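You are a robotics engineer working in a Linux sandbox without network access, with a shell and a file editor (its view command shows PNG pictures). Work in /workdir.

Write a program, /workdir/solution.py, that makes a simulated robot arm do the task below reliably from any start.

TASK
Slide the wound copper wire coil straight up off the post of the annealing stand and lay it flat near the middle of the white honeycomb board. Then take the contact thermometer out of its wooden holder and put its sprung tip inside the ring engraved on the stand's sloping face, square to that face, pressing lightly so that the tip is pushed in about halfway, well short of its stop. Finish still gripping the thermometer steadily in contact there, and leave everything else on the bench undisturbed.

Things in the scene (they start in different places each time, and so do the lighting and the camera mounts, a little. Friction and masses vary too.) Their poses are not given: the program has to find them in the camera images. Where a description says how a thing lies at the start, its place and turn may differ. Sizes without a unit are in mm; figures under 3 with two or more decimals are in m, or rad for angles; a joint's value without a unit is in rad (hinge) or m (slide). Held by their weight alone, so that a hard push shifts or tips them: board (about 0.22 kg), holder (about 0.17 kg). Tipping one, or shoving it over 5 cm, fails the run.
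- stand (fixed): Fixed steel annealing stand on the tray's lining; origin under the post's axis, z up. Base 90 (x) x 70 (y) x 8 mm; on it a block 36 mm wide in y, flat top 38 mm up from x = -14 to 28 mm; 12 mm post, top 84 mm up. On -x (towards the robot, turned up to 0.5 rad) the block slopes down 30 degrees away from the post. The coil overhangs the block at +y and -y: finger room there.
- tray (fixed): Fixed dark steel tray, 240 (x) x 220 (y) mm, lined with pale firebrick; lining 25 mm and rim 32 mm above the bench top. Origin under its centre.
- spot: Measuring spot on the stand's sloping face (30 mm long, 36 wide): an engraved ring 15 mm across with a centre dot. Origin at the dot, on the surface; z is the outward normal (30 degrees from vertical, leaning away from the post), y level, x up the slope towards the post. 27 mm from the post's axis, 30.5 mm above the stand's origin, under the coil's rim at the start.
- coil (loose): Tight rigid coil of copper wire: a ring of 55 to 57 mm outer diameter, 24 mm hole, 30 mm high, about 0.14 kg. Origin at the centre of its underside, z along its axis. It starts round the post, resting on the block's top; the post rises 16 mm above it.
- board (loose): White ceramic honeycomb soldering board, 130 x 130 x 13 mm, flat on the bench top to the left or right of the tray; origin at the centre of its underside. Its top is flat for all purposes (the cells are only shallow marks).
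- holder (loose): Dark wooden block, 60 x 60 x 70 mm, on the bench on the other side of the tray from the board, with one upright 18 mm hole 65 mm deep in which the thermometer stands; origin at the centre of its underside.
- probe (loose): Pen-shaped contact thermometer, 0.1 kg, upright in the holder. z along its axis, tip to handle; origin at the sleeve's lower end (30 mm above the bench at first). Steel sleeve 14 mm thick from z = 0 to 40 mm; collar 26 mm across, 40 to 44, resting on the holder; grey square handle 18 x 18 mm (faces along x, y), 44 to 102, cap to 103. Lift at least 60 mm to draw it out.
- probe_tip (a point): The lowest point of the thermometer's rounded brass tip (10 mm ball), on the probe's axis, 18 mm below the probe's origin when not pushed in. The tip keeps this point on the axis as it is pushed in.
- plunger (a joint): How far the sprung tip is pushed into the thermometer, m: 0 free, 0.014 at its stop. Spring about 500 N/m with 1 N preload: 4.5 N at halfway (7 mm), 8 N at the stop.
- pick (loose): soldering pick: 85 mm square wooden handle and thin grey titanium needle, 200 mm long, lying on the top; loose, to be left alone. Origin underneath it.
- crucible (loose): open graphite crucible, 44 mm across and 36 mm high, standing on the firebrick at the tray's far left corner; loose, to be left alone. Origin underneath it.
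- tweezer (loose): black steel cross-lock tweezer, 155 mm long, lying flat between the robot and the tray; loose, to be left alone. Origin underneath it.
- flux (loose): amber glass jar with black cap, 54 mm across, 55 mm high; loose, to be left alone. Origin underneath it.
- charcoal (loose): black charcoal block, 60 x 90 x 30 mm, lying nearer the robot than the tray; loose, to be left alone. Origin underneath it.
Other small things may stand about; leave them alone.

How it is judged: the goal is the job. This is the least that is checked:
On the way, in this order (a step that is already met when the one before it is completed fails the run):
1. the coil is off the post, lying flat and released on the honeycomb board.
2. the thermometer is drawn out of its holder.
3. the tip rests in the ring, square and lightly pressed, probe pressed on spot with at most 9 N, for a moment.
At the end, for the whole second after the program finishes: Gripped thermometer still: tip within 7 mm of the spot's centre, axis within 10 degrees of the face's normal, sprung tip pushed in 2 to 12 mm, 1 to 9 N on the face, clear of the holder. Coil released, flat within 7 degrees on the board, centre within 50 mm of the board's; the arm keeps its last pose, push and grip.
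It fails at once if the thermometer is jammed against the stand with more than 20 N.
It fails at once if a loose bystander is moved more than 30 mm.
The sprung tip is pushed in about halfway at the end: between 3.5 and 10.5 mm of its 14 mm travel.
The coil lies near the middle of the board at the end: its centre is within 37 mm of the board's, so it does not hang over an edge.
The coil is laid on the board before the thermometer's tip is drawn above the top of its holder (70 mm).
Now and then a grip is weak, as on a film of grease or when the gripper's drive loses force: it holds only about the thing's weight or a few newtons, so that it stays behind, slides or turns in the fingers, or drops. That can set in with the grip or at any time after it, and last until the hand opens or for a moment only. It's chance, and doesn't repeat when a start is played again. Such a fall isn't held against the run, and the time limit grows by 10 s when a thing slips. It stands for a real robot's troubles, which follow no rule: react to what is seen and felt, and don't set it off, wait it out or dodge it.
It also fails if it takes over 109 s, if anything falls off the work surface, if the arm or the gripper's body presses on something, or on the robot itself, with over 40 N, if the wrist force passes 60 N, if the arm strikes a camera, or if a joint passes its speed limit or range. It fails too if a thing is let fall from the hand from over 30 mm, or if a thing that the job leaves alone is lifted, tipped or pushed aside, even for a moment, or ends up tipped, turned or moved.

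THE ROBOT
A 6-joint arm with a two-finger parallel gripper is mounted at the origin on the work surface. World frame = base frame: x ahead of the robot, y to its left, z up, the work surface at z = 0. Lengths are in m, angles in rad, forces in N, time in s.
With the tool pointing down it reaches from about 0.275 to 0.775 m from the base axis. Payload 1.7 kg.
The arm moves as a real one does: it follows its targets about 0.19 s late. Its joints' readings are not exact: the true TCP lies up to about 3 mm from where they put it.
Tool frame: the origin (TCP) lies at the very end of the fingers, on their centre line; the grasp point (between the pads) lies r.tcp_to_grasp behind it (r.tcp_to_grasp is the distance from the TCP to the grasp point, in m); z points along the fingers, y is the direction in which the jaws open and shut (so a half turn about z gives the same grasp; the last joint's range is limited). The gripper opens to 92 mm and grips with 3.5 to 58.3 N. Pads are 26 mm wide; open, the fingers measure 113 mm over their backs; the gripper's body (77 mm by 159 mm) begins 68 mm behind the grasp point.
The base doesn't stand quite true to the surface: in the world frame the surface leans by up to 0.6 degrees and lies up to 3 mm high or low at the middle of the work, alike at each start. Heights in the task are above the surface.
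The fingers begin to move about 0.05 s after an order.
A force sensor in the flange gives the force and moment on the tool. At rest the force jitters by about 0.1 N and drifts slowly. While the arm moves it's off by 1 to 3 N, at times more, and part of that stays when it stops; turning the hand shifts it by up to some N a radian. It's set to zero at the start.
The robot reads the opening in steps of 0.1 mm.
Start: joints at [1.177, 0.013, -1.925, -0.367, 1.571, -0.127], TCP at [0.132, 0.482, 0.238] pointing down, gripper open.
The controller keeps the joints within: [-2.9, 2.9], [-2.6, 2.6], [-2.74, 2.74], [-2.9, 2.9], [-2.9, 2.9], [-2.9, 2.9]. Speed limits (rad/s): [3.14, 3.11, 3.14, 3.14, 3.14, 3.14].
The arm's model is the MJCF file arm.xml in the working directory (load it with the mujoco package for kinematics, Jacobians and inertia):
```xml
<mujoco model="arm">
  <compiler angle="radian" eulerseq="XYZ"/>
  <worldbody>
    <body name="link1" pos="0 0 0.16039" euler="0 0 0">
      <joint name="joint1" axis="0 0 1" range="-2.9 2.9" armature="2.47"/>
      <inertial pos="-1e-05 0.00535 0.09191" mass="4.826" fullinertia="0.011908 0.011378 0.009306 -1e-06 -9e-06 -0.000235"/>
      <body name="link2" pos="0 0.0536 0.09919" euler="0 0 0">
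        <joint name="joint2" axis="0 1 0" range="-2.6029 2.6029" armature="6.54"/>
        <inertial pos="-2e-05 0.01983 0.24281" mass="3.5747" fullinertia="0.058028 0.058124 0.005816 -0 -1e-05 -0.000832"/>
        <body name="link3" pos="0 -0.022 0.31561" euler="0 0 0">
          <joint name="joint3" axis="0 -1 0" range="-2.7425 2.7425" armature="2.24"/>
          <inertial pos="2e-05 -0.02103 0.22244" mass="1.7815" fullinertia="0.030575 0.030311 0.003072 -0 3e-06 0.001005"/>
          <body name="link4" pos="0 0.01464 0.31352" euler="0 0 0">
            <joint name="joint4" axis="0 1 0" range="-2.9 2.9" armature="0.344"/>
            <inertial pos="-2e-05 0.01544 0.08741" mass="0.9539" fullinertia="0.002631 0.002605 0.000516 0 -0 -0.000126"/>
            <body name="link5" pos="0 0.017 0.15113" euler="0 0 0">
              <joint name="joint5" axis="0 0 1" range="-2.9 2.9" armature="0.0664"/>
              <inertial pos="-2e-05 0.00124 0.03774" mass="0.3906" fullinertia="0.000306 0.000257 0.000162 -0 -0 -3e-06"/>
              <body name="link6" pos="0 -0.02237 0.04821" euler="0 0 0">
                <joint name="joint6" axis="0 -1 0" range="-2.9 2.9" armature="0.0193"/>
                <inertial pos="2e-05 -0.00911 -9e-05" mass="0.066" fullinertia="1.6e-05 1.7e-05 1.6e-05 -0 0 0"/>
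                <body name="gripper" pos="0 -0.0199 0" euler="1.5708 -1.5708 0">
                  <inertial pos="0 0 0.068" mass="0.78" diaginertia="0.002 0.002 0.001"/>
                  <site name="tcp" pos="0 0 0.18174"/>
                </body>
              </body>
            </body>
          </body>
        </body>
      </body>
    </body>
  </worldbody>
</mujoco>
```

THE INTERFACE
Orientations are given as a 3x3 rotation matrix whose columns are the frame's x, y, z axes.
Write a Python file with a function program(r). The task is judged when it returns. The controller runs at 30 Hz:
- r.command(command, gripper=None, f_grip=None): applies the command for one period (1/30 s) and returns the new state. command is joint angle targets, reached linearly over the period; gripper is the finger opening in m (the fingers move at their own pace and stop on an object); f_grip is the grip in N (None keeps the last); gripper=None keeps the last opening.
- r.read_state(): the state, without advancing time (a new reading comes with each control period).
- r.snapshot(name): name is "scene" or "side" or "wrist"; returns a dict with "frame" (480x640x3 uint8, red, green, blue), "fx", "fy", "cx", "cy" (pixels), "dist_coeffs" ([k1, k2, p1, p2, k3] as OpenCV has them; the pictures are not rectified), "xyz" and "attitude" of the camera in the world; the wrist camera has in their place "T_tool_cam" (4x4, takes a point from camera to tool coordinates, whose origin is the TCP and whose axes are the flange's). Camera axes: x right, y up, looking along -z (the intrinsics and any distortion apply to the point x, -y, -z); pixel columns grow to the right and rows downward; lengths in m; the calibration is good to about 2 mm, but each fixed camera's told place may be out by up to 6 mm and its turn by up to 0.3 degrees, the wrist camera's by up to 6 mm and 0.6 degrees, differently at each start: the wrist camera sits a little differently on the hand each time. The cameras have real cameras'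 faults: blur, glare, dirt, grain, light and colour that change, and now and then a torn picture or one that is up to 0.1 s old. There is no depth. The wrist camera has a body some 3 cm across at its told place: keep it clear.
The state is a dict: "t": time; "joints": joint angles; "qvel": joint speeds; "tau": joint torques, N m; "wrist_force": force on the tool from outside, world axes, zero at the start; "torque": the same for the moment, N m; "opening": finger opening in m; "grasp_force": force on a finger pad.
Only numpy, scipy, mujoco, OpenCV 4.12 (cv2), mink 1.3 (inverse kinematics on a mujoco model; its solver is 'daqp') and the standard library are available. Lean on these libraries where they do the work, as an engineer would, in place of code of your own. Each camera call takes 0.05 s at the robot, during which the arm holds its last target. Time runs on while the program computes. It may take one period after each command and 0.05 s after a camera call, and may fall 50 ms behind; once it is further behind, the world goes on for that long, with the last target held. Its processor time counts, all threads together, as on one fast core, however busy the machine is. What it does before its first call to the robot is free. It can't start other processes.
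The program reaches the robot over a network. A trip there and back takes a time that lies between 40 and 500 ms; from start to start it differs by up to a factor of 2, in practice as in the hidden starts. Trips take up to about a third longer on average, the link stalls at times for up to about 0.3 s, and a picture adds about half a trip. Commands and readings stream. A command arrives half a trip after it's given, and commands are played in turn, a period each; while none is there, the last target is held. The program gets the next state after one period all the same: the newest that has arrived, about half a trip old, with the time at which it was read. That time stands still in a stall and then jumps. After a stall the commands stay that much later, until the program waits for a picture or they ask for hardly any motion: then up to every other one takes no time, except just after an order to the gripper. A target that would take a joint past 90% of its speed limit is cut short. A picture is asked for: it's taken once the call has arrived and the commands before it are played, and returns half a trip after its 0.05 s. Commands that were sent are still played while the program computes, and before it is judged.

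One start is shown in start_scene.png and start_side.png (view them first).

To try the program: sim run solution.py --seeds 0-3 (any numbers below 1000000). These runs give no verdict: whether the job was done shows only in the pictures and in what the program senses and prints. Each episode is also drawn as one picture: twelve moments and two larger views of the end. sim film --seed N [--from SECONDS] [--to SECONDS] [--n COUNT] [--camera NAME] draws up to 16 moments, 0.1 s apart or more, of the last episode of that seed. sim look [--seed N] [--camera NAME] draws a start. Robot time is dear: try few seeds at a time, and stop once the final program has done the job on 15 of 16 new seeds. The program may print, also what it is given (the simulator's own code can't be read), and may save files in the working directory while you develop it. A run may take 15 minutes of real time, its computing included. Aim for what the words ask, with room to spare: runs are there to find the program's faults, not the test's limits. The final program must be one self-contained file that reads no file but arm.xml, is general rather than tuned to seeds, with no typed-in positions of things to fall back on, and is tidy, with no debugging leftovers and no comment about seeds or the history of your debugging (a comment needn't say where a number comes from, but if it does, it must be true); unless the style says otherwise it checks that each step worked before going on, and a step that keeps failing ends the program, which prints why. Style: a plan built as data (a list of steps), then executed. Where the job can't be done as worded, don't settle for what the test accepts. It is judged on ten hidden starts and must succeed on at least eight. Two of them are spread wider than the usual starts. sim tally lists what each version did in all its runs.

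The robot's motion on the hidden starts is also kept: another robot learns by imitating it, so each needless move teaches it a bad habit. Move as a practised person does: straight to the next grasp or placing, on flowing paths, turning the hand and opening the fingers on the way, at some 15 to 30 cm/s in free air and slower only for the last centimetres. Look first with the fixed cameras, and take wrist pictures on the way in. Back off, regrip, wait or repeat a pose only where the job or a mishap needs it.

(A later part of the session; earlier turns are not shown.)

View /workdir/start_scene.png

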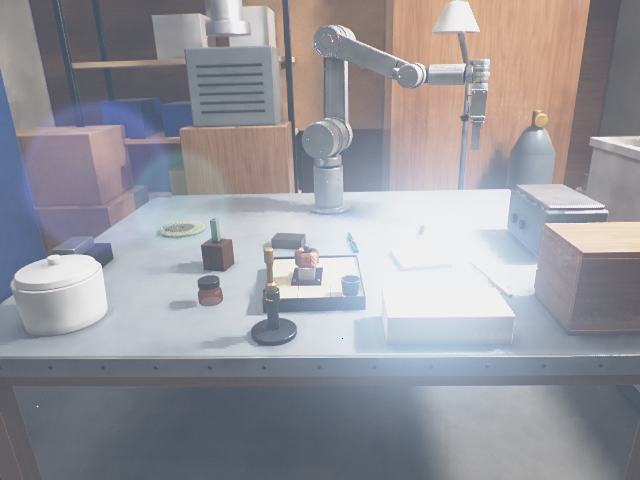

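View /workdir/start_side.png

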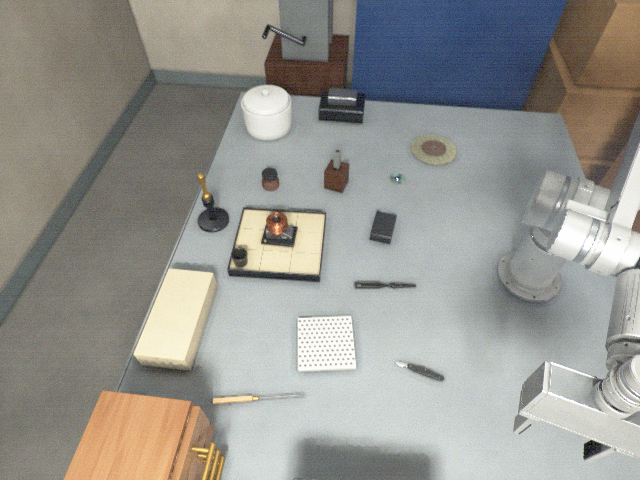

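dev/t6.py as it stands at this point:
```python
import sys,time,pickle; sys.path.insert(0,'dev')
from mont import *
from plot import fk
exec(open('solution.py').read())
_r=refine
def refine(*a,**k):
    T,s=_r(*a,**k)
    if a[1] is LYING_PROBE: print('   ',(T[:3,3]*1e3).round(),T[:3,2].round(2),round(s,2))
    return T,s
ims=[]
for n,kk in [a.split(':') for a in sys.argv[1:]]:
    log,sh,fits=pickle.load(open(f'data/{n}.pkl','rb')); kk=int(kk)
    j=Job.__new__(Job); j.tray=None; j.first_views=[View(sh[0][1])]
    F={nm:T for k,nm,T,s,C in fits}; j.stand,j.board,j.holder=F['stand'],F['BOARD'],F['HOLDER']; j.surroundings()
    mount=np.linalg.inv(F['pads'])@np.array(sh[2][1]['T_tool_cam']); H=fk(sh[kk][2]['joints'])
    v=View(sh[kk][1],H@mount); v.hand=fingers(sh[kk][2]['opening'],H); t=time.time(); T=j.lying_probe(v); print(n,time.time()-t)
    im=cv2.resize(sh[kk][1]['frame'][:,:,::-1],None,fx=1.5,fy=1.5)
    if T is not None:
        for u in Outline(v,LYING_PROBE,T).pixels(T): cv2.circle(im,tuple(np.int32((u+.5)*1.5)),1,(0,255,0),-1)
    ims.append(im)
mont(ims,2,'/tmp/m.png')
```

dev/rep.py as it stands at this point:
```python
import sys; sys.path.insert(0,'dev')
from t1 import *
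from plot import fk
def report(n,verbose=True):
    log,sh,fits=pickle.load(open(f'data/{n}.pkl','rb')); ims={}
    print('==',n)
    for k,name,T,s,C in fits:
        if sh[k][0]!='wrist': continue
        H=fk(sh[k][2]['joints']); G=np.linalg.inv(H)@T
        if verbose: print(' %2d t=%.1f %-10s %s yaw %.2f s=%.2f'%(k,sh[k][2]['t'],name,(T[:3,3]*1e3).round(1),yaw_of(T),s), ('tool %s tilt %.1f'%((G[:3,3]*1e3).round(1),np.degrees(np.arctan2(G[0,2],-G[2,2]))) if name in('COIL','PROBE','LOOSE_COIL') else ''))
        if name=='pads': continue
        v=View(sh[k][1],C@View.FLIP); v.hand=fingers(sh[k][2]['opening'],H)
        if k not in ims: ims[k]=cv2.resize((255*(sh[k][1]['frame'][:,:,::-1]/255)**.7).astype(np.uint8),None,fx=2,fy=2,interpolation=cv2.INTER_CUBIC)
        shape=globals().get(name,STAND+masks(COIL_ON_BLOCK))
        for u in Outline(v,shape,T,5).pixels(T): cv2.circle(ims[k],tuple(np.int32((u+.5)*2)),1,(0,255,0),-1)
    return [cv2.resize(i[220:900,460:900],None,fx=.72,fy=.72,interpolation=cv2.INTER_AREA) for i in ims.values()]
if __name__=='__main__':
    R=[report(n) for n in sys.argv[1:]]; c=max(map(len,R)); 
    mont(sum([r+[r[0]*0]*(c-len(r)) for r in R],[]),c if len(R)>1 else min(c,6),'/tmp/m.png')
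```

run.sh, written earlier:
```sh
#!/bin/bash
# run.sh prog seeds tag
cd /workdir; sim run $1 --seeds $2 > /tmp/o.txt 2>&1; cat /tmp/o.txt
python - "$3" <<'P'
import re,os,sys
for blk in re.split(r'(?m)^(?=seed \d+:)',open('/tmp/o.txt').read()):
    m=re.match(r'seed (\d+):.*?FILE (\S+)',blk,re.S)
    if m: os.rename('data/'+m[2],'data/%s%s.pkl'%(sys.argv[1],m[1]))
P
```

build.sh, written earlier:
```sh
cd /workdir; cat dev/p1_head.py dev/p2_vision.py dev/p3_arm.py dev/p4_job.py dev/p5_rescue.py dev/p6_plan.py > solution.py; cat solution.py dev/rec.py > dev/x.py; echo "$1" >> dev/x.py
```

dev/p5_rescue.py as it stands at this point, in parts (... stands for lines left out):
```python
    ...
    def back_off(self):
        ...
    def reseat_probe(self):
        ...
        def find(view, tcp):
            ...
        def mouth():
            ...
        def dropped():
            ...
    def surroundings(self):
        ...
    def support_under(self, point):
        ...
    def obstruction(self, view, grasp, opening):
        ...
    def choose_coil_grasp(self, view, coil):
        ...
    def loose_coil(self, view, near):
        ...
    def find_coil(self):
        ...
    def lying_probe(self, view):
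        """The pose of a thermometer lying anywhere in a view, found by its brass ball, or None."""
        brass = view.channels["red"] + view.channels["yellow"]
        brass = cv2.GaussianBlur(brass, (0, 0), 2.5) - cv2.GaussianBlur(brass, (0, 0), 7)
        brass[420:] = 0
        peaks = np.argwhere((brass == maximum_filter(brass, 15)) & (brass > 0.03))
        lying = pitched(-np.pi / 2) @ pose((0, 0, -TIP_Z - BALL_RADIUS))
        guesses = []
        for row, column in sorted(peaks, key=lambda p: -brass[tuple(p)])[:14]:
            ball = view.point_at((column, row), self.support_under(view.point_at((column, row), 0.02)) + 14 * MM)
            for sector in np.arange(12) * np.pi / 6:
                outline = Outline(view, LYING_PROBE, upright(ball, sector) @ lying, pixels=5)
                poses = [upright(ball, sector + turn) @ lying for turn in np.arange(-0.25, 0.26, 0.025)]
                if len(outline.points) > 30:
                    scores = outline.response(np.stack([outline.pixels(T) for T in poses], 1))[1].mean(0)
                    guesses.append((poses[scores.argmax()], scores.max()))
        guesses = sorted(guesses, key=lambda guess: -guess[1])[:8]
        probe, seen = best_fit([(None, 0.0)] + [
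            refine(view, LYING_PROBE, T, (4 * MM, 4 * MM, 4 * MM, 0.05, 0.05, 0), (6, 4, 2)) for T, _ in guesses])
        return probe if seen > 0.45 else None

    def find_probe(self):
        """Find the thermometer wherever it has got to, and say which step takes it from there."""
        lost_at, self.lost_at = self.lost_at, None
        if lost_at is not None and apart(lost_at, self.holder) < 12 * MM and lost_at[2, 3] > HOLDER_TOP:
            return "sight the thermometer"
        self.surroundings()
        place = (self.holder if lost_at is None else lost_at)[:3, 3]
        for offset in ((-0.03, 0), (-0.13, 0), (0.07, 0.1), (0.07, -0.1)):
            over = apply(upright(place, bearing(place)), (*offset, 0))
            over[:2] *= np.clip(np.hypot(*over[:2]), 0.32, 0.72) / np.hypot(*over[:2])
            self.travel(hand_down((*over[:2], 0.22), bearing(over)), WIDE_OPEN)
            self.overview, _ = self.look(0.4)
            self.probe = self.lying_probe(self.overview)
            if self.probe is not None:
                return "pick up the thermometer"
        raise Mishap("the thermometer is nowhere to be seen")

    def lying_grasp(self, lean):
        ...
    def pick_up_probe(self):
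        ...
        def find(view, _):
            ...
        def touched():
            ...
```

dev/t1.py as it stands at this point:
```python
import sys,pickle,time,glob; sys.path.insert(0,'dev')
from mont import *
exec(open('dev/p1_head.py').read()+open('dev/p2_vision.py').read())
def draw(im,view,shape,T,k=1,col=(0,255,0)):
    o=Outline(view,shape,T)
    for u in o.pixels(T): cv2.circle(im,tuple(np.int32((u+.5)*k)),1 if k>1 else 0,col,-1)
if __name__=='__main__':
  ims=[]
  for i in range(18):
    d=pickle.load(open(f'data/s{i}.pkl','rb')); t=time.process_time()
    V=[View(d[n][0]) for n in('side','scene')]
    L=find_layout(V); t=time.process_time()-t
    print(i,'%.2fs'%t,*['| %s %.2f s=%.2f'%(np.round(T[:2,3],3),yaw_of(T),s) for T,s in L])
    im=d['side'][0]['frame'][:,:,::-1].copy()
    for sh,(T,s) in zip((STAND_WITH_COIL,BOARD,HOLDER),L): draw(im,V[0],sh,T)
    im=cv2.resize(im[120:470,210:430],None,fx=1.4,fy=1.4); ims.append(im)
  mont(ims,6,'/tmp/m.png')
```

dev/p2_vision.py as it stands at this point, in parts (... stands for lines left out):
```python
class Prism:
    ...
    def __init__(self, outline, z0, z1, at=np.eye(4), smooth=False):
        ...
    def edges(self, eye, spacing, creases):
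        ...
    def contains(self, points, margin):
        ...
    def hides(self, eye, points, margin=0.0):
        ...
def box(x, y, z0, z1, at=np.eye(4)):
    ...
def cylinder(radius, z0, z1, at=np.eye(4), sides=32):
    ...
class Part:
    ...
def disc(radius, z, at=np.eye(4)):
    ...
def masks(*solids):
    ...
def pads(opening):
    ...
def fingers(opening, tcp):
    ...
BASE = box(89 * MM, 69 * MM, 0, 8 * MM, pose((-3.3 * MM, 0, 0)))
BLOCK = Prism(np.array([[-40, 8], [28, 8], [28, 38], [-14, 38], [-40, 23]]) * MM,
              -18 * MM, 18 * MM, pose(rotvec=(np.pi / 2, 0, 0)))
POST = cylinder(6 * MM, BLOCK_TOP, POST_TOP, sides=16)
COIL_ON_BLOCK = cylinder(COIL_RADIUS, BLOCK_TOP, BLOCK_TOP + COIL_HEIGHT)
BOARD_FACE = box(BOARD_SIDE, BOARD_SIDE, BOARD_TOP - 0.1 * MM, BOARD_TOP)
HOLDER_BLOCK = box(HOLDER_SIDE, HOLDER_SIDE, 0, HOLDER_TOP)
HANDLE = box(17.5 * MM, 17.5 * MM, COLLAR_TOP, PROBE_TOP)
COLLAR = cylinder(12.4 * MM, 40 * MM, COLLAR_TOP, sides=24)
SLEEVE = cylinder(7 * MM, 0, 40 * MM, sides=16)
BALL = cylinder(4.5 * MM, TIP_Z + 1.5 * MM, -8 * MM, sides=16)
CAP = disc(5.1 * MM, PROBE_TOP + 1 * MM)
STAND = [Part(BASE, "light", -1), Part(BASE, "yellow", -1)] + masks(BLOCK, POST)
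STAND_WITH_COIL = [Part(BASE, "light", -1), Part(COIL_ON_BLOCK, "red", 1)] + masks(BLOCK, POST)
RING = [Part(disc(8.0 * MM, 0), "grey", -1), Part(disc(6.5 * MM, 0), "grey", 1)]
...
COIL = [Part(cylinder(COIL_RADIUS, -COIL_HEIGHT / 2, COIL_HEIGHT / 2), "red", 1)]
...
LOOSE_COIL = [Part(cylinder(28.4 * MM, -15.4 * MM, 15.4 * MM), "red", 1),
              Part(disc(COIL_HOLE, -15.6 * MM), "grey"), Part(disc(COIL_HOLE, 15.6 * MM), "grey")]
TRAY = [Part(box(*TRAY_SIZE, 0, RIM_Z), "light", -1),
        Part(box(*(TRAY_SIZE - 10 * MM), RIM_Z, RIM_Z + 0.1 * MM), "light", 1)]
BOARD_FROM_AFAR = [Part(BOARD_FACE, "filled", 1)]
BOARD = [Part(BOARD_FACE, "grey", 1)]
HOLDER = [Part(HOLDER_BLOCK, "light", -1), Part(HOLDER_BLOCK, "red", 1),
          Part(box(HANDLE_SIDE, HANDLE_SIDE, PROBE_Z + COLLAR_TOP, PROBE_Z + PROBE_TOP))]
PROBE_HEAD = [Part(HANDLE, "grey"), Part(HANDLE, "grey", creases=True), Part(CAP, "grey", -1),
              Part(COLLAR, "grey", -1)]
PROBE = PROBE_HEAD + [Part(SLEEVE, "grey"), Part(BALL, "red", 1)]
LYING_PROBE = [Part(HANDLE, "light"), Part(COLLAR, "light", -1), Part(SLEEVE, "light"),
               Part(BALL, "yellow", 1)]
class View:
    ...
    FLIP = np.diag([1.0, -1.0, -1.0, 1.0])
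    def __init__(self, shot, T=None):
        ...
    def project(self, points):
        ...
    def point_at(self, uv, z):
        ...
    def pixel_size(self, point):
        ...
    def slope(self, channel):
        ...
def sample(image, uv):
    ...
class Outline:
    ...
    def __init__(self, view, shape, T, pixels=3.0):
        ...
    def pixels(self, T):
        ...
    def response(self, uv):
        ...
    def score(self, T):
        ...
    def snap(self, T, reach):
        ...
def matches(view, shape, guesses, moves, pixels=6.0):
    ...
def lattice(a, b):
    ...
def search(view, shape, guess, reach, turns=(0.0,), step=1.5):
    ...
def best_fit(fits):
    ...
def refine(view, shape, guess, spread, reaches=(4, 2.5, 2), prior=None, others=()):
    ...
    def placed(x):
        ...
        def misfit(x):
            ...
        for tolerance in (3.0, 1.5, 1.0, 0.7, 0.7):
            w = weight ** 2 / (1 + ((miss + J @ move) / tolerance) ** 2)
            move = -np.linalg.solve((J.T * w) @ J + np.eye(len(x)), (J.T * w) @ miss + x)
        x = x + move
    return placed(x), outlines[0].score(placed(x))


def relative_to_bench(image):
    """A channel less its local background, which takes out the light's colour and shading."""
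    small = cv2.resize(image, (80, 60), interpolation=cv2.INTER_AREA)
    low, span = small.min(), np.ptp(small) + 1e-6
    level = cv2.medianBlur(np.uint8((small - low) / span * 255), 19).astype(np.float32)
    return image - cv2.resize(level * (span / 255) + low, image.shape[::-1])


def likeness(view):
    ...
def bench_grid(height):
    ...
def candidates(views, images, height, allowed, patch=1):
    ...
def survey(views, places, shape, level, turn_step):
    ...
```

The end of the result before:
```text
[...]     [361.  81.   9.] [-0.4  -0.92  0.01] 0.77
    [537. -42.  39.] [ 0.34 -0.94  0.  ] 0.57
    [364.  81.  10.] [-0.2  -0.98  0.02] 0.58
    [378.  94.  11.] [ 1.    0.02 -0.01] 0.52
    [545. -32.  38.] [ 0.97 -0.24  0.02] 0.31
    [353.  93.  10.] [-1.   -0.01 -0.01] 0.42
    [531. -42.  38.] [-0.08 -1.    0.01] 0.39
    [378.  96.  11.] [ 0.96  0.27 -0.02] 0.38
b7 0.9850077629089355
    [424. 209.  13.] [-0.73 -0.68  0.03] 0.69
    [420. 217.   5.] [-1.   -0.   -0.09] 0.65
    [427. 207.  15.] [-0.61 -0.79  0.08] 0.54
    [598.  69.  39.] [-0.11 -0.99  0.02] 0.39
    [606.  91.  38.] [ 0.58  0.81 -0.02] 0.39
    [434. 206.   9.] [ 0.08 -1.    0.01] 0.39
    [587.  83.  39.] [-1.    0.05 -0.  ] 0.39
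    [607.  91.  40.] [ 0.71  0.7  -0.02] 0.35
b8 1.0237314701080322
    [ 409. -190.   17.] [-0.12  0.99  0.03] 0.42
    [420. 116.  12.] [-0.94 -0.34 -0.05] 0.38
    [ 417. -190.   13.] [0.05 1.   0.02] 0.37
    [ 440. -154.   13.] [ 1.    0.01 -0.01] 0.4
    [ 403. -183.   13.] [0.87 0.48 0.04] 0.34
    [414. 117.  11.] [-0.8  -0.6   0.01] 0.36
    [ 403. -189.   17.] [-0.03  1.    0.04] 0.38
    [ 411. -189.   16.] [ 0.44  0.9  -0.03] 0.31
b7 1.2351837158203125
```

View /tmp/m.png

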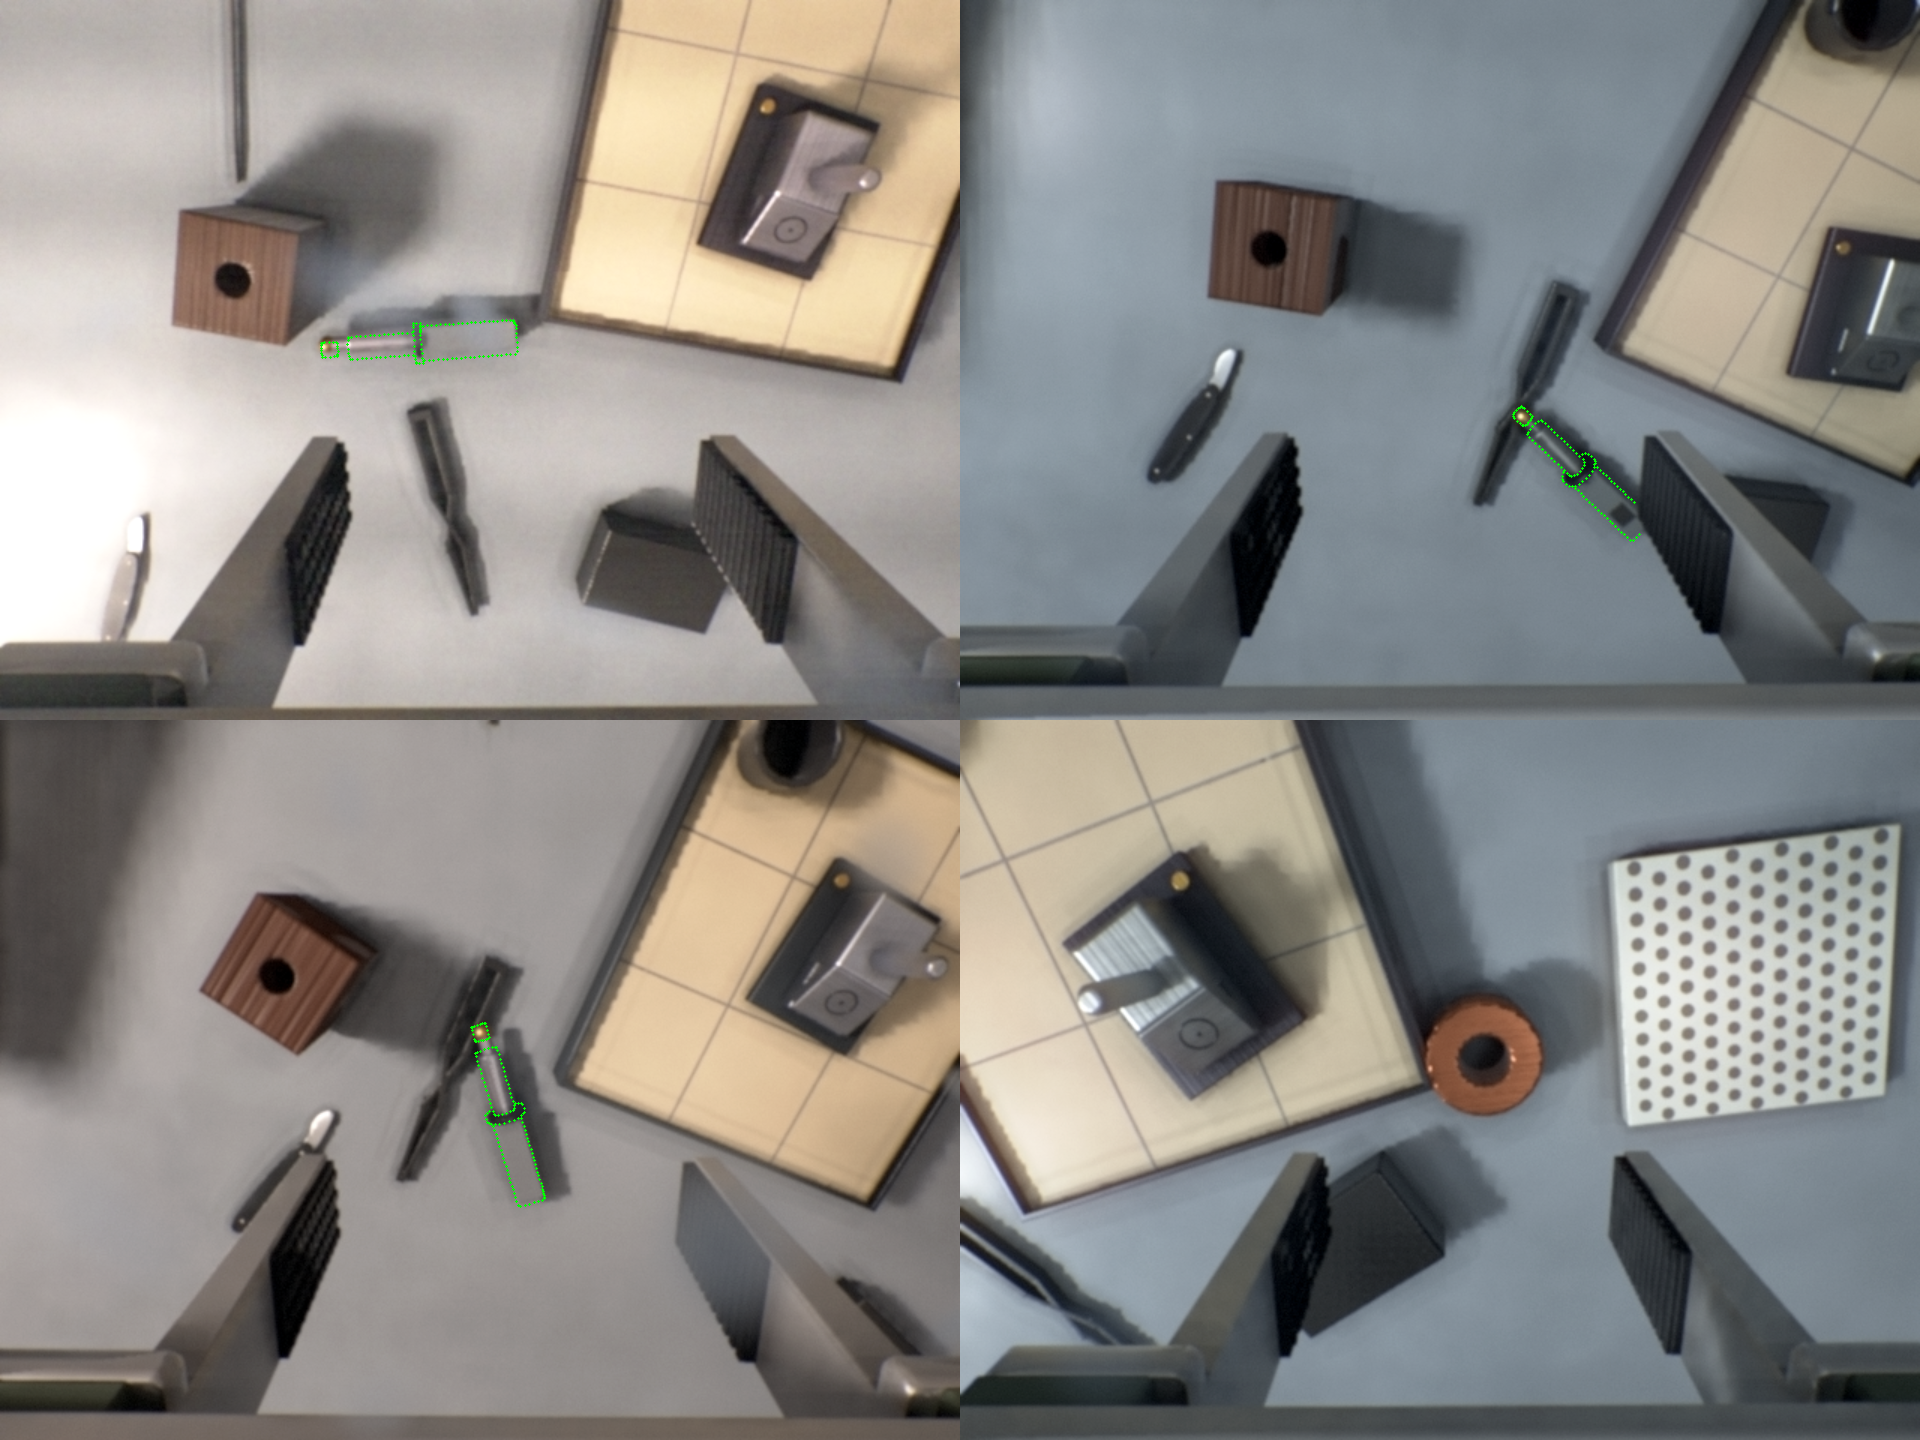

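```bash
cd /workdir; python - <<'E'
s=open('dev/p5_rescue.py').read()
a=s.index("        guesses = sorted(guesses"); b=s.index("    def find_probe")
s=s[:a]+'''        guesses = sorted(guesses, key=lambda guess: -guess[1] * collar_shows(view, guess[0]))[:6]
        fits = [refine(view, LYING_PROBE, T, (4 * MM,) * 3 + (0.05, 0.05, 0), (6, 4, 2)) for T, _ in guesses]
        probe, seen = best_fit([(None, 0.0)] + [(T, seen * collar_shows(view, T)) for T, seen in fits])
        return probe if seen > 0.42 else None

'''+s[b:]
open('dev/p5_rescue.py','w').write(s)
s=open('dev/p2_vision.py').read()
s=s.replace('''def relative_to_bench''','''def collar_shows(view, probe):
    """How clearly, 0..1, a lying thermometer's collar is darker than its sleeve and its handle."""
    def light(radius, first, last):
        along, across = lattice(np.linspace(first, last, 11), np.linspace(-4, 4, 5)).T
        points = np.c_[np.full(55, radius), across, along].reshape(5, 11, 3) * MM
        return sample(view.channels["light"], view.project(apply(probe, points))).mean(0)

    contrast = min(np.median(light(6, 8, 32)), np.median(light(9, 52, 80))) - light(11, 36, 48).min()
    return float(np.clip(contrast / 0.35, 0, 1))


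def relative_to_bench''')
open('dev/p2_vision.py','w').write(s)
E
sed -i 's/round(s,2))/round(s,2),round(collar_shows(a[0],T),2))/' dev/t6.py
sh dev/build.sh "INJECT={'probe':(.04,.3)}"; python dev/t6.py b6:-3 b7:-3 b8:-3 b7:6; dev/run.sh dev/x.py 9-11 c
```

```text
    [477. 141.  15.] [ 0.16 -0.98 -0.07] 0.52 1.0
    [635. -86.  36.] [-0.22 -0.97  0.01] 0.39 1.0
    [635. -86.  36.] [-0.23 -0.97  0.01] 0.39 1.0
    [482. 142.  14.] [ 0.28 -0.96 -0.07] 0.39 0.72
    [485. 169.  12.] [ 0.54  0.84 -0.01] 0.19 1.0
    [514.  -2.  34.] [-0.05  1.   -0.04] 0.32 0.75
b6 1.034250259399414
    [361.  81.   9.] [-0.4  -0.92  0.01] 0.77 1.0
    [364.  81.  10.] [-0.2  -0.98  0.02] 0.58 1.0
    [ 445. -153.   16.] [ 0.76  0.65 -0.01] 0.29 0.62
    [438. 259.  11.] [-0.86  0.51 -0.01] 0.25 1.0
    [392. 250.  10.] [0.59 0.8  0.  ] 0.25 1.0
    [438. 269.  11.] [-0.32 -0.95  0.02] 0.18 1.0
b7 1.0329535007476807
    [424. 209.  13.] [-0.73 -0.68  0.03] 0.69 1.0
    [427. 207.  15.] [-0.61 -0.79  0.08] 0.54 0.99
    [434. 206.   9.] [ 0.08 -1.    0.01] 0.39 1.0
    [441. -43.  37.] [-0.98 -0.21 -0.02] 0.23 1.0
    [437. 312.  13.] [-0.72  0.7  -0.  ] 0.26 1.0
    [448. 334.  11.] [-0.46 -0.89  0.02] 0.22 1.0
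b8 1.12974214553833
    [ 403. -183.   13.] [0.87 0.48 0.04] 0.34 0.95
    [433. 112.  15.] [ 0.   -1.   -0.01] 0.38 1.0
    [414. 115.  12.] [-0.71 -0.71 -0.01] 0.31 1.0
    [ 412. -157.   19.] [ 1.   -0.04  0.09] 0.32 1.0
    [ 424. -143.   15.] [-0.23  0.97 -0.02] 0.32 0.93
    [ 408. -188.   16.] [ 0.79  0.61 -0.02] 0.29 1.0
b7 1.4246740341186523
seed 9: ran (51.3 s, 1.28 s of it while the program computed)
  peaks (forces smoothed over 0.04 s; joint_speed as a share of its limit): {'wrist_N': 13.47, 'joint_speed': 0.46}
  printed:
    INJECT probe 0.231
    22.9 s, aim the tip: the thermometer slipped out of the fingers
    35.4 s, bring the thermometer: the grip on the thermometer faded
    44.7 s, press the tip: the tip is 8.1 mm from the dot, 5.0 degrees off square
    the tip is 2.0 mm from the dot, 1.4 degrees off square, pressed with 4.2 N
    Done: the coil lies on the board and the thermometer is held in the ring.
    FILE r_484412.pkl
seed 10: ran (27.25 s, 0.18 s of it while the program computed)
  peaks (forces smoothed over 0.04 s; joint_speed as a share of its limit): {'wrist_N': 15.44, 'joint_speed': 0.55}
  printed:
    19.2 s, bring the thermometer: the grip on the thermometer faded
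    the tip is 0.1 mm from the dot, 0.0 degrees off square, pressed with 4.2 N
    Done: the coil lies on the board and the thermometer is held in the ring.
    FILE r_486241.pkl
seed 11: stopped at 26.67 s: the force at the wrist passed 60 N (26.67 s, 1.17 s of it while the program computed)
  peaks (forces smoothed over 0.04 s; joint_speed as a share of its limit): {'wrist_N': 60.06, 'joint_speed': 0.9}
  printed:
    INJECT probe 0.104
    20.3 s, bring the thermometer: the thermometer slipped out of the fingers
    FILE r_478149.pkl
seed 9 drawn, picture: /workdir/pics/film_30_9.png
seed 10 drawn, picture: /workdir/pics/film_30_10.png
seed 11 drawn, picture: /workdir/pics/film_30_11.png
3 run
```

```bash
cd /workdir; python dev/rep.py c9 c10 c11 | grep -v "LYING.*s=0.[0-3]"; python dev/plot.py c11 /tmp/m2.png 19 28; sim film --seed 11 --from 22 --to 26.7 --n 8 --camera scene
```

View /workdir/pics/film_30_11.png

View /tmp/m.png

```text
== c9
  2 t=2.0 pads       [ 1.3  3.1 -0.8] yaw 0.00 s=0.92 
  3 t=6.0 stand      [612.5 -82.1  25. ] yaw 0.32 s=0.82 
  3 t=6.0 COIL       [616.2 -81.7  78. ] yaw 0.32 s=0.94 tool [-2.7 14.8 87.5] tilt 0.0
  4 t=11.3 COIL       [455.7 203.4  48.3] yaw 0.32 s=0.88 tool [-1.5  0.5 -7. ] tilt -0.0
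  4 t=11.3 BOARD      [454.6 193.1  -1.1] yaw -0.11 s=0.96 
  5 t=14.1 COIL       [456.3 193.9  29.3] yaw -0.11 s=0.93 tool [ 0.3  0.2 -9. ] tilt -0.0
  6 t=17.9 HOLDER     [ 4.526e+02 -3.626e+02  3.000e-01] yaw -0.14 s=0.92 
  6 t=17.9 PROBE_HEAD [ 451.8 -361.4   30.3] yaw 0.09 s=0.75 
  7 t=22.9 TRAY       [624.1 -69.9   0. ] yaw -0.02 s=0.83 
  8 t=25.5 LYING_PROBE [ 390.2 -162.9    6.4] yaw 0.51 s=0.65 
  9 t=29.6 LYING_PROBE [ 391.9 -161.     5.6] yaw -2.62 s=0.54 
 10 t=41.0 PROBE      [563.5 -99.  121.3] yaw 0.32 s=0.80 tool [51.5  0.2 22.3] tilt -63.1
 10 t=41.0 PROBE      [562.9 -99.2 120.9] yaw 0.32 s=0.79 tool [51.2  0.3 22.9] tilt -62.4
 10 t=41.0 STAND      [612.9 -79.7  25. ] yaw 0.33 s=0.89 
 10 t=41.0 RING       [587.6 -88.5  55.6] yaw 0.33 s=0.61 
 11 t=44.3 PROBE      [576.7 -92.6  64.6] yaw 0.33 s=0.65 tool [48.7  0.6 27.1] tilt -59.3
 11 t=44.3 PROBE      [575.6 -93.1  64. ] yaw 0.33 s=0.65 tool [47.9  0.6 28.3] tilt -58.1
 12 t=46.2 PROBE      [559.5 -98.1 105.2] yaw 0.33 s=0.78 tool [51.2  0.4 22.9] tilt -62.5
 12 t=46.2 PROBE      [560.  -98.  105.5] yaw 0.33 s=0.79 tool [51.5  0.3 22.3] tilt -63.1
 12 t=46.2 STAND      [611.5 -80.2  25. ] yaw 0.32 s=0.87 
 12 t=46.2 RING       [585.7 -88.6  55.4] yaw 0.32 s=0.26 
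 13 t=49.2 PROBE      [573.9 -93.1  64.6] yaw 0.32 s=0.63 tool [48.1  0.6 28. ] tilt -58.3
 13 t=49.2 PROBE      [578.  -91.5  66.7] yaw 0.32 s=0.66 tool [50.7  0.4 23.8] tilt -61.7
== c10
  2 t=1.3 pads       [-2.3 -3.2  3.7] yaw 0.00 s=0.92 
  3 t=4.7 stand      [583.8  48.   25. ] yaw 0.21 s=0.59 
  3 t=4.7 COIL       [584.4  51.1  78. ] yaw 0.21 s=0.73 tool [ 1.  11.6 87.6] tilt 0.1
  4 t=9.9 COIL       [417.9 407.5  46. ] yaw 0.21 s=0.77 tool [-2.3  0.3 -4.5] tilt 0.0
  4 t=9.9 BOARD      [421.7 398.3  -2. ] yaw 0.22 s=0.96 
  5 t=12.7 COIL       [423.7 399.6  26.4] yaw 0.22 s=0.66 tool [-0.1 -0.6 -6.6] tilt 0.0
  6 t=16.3 HOLDER     [ 432.2 -174.8   -1. ] yaw 0.38 s=0.84 
  6 t=16.3 PROBE_HEAD [ 431.9 -174.3   29. ] yaw 0.25 s=0.63 
  7 t=22.5 PROBE      [525.   35.  112.9] yaw 0.21 s=0.71 tool [-0.3  0.2 46.5] tilt 0.3
  7 t=22.5 PROBE      [526.3  35.2 110.2] yaw 0.21 s=0.71 tool [-0.5  0.2 49.6] tilt -1.1
  7 t=22.5 STAND      [585.6  48.9  25. ] yaw 0.22 s=0.73 
  7 t=22.5 RING       [558.7  43.4  55.3] yaw 0.22 s=0.80 
  8 t=25.4 PROBE      [553.2  42.1  65. ] yaw 0.22 s=0.72 tool [-0.5  0.2 46.8] tilt 0.3
  8 t=25.4 PROBE      [554.5  42.3  62.2] yaw 0.22 s=0.71 tool [-0.8  0.3 49.8] tilt -1.0
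== c11
  2 t=1.6 pads       [-3.5  2.5  2.5] yaw 0.00 s=0.93 
  3 t=5.5 stand      [ 550.1 -123.9   25. ] yaw -0.24 s=0.59 
  3 t=5.5 COIL       [ 549.2 -120.9   78. ] yaw -0.24 s=0.77 tool [-7.  -0.1 87.8] tilt 0.1
  4 t=10.5 COIL       [ 443.3 -408.2   48.1] yaw -0.25 s=0.71 tool [-1.6  0.5 -6.3] tilt 0.0
  4 t=10.5 BOARD      [ 437.3 -409.7    3.3] yaw -0.15 s=0.95 
  5 t=12.9 COIL       [ 438.9 -410.2   32.2] yaw -0.15 s=0.87 tool [ 0.6  0.9 -8.9] tilt -0.1
  6 t=16.8 HOLDER     [532.3 172.8  -2.9] yaw 0.18 s=0.66 
  6 t=16.8 PROBE_HEAD [532.6 174.   27.1] yaw 0.09 s=0.77 
  6 t=16.8 TRAY       [ 574.1 -108.1    0. ] yaw 0.02 s=0.55 
  7 t=22.4 LYING_PROBE [390.3  65.1   8.2] yaw -2.76 s=0.78 
  8 t=25.2 LYING_PROBE [386.4  68.1  15.4] yaw -2.76 s=0.61 
picture: /workdir/pics/part_0_11.png
```

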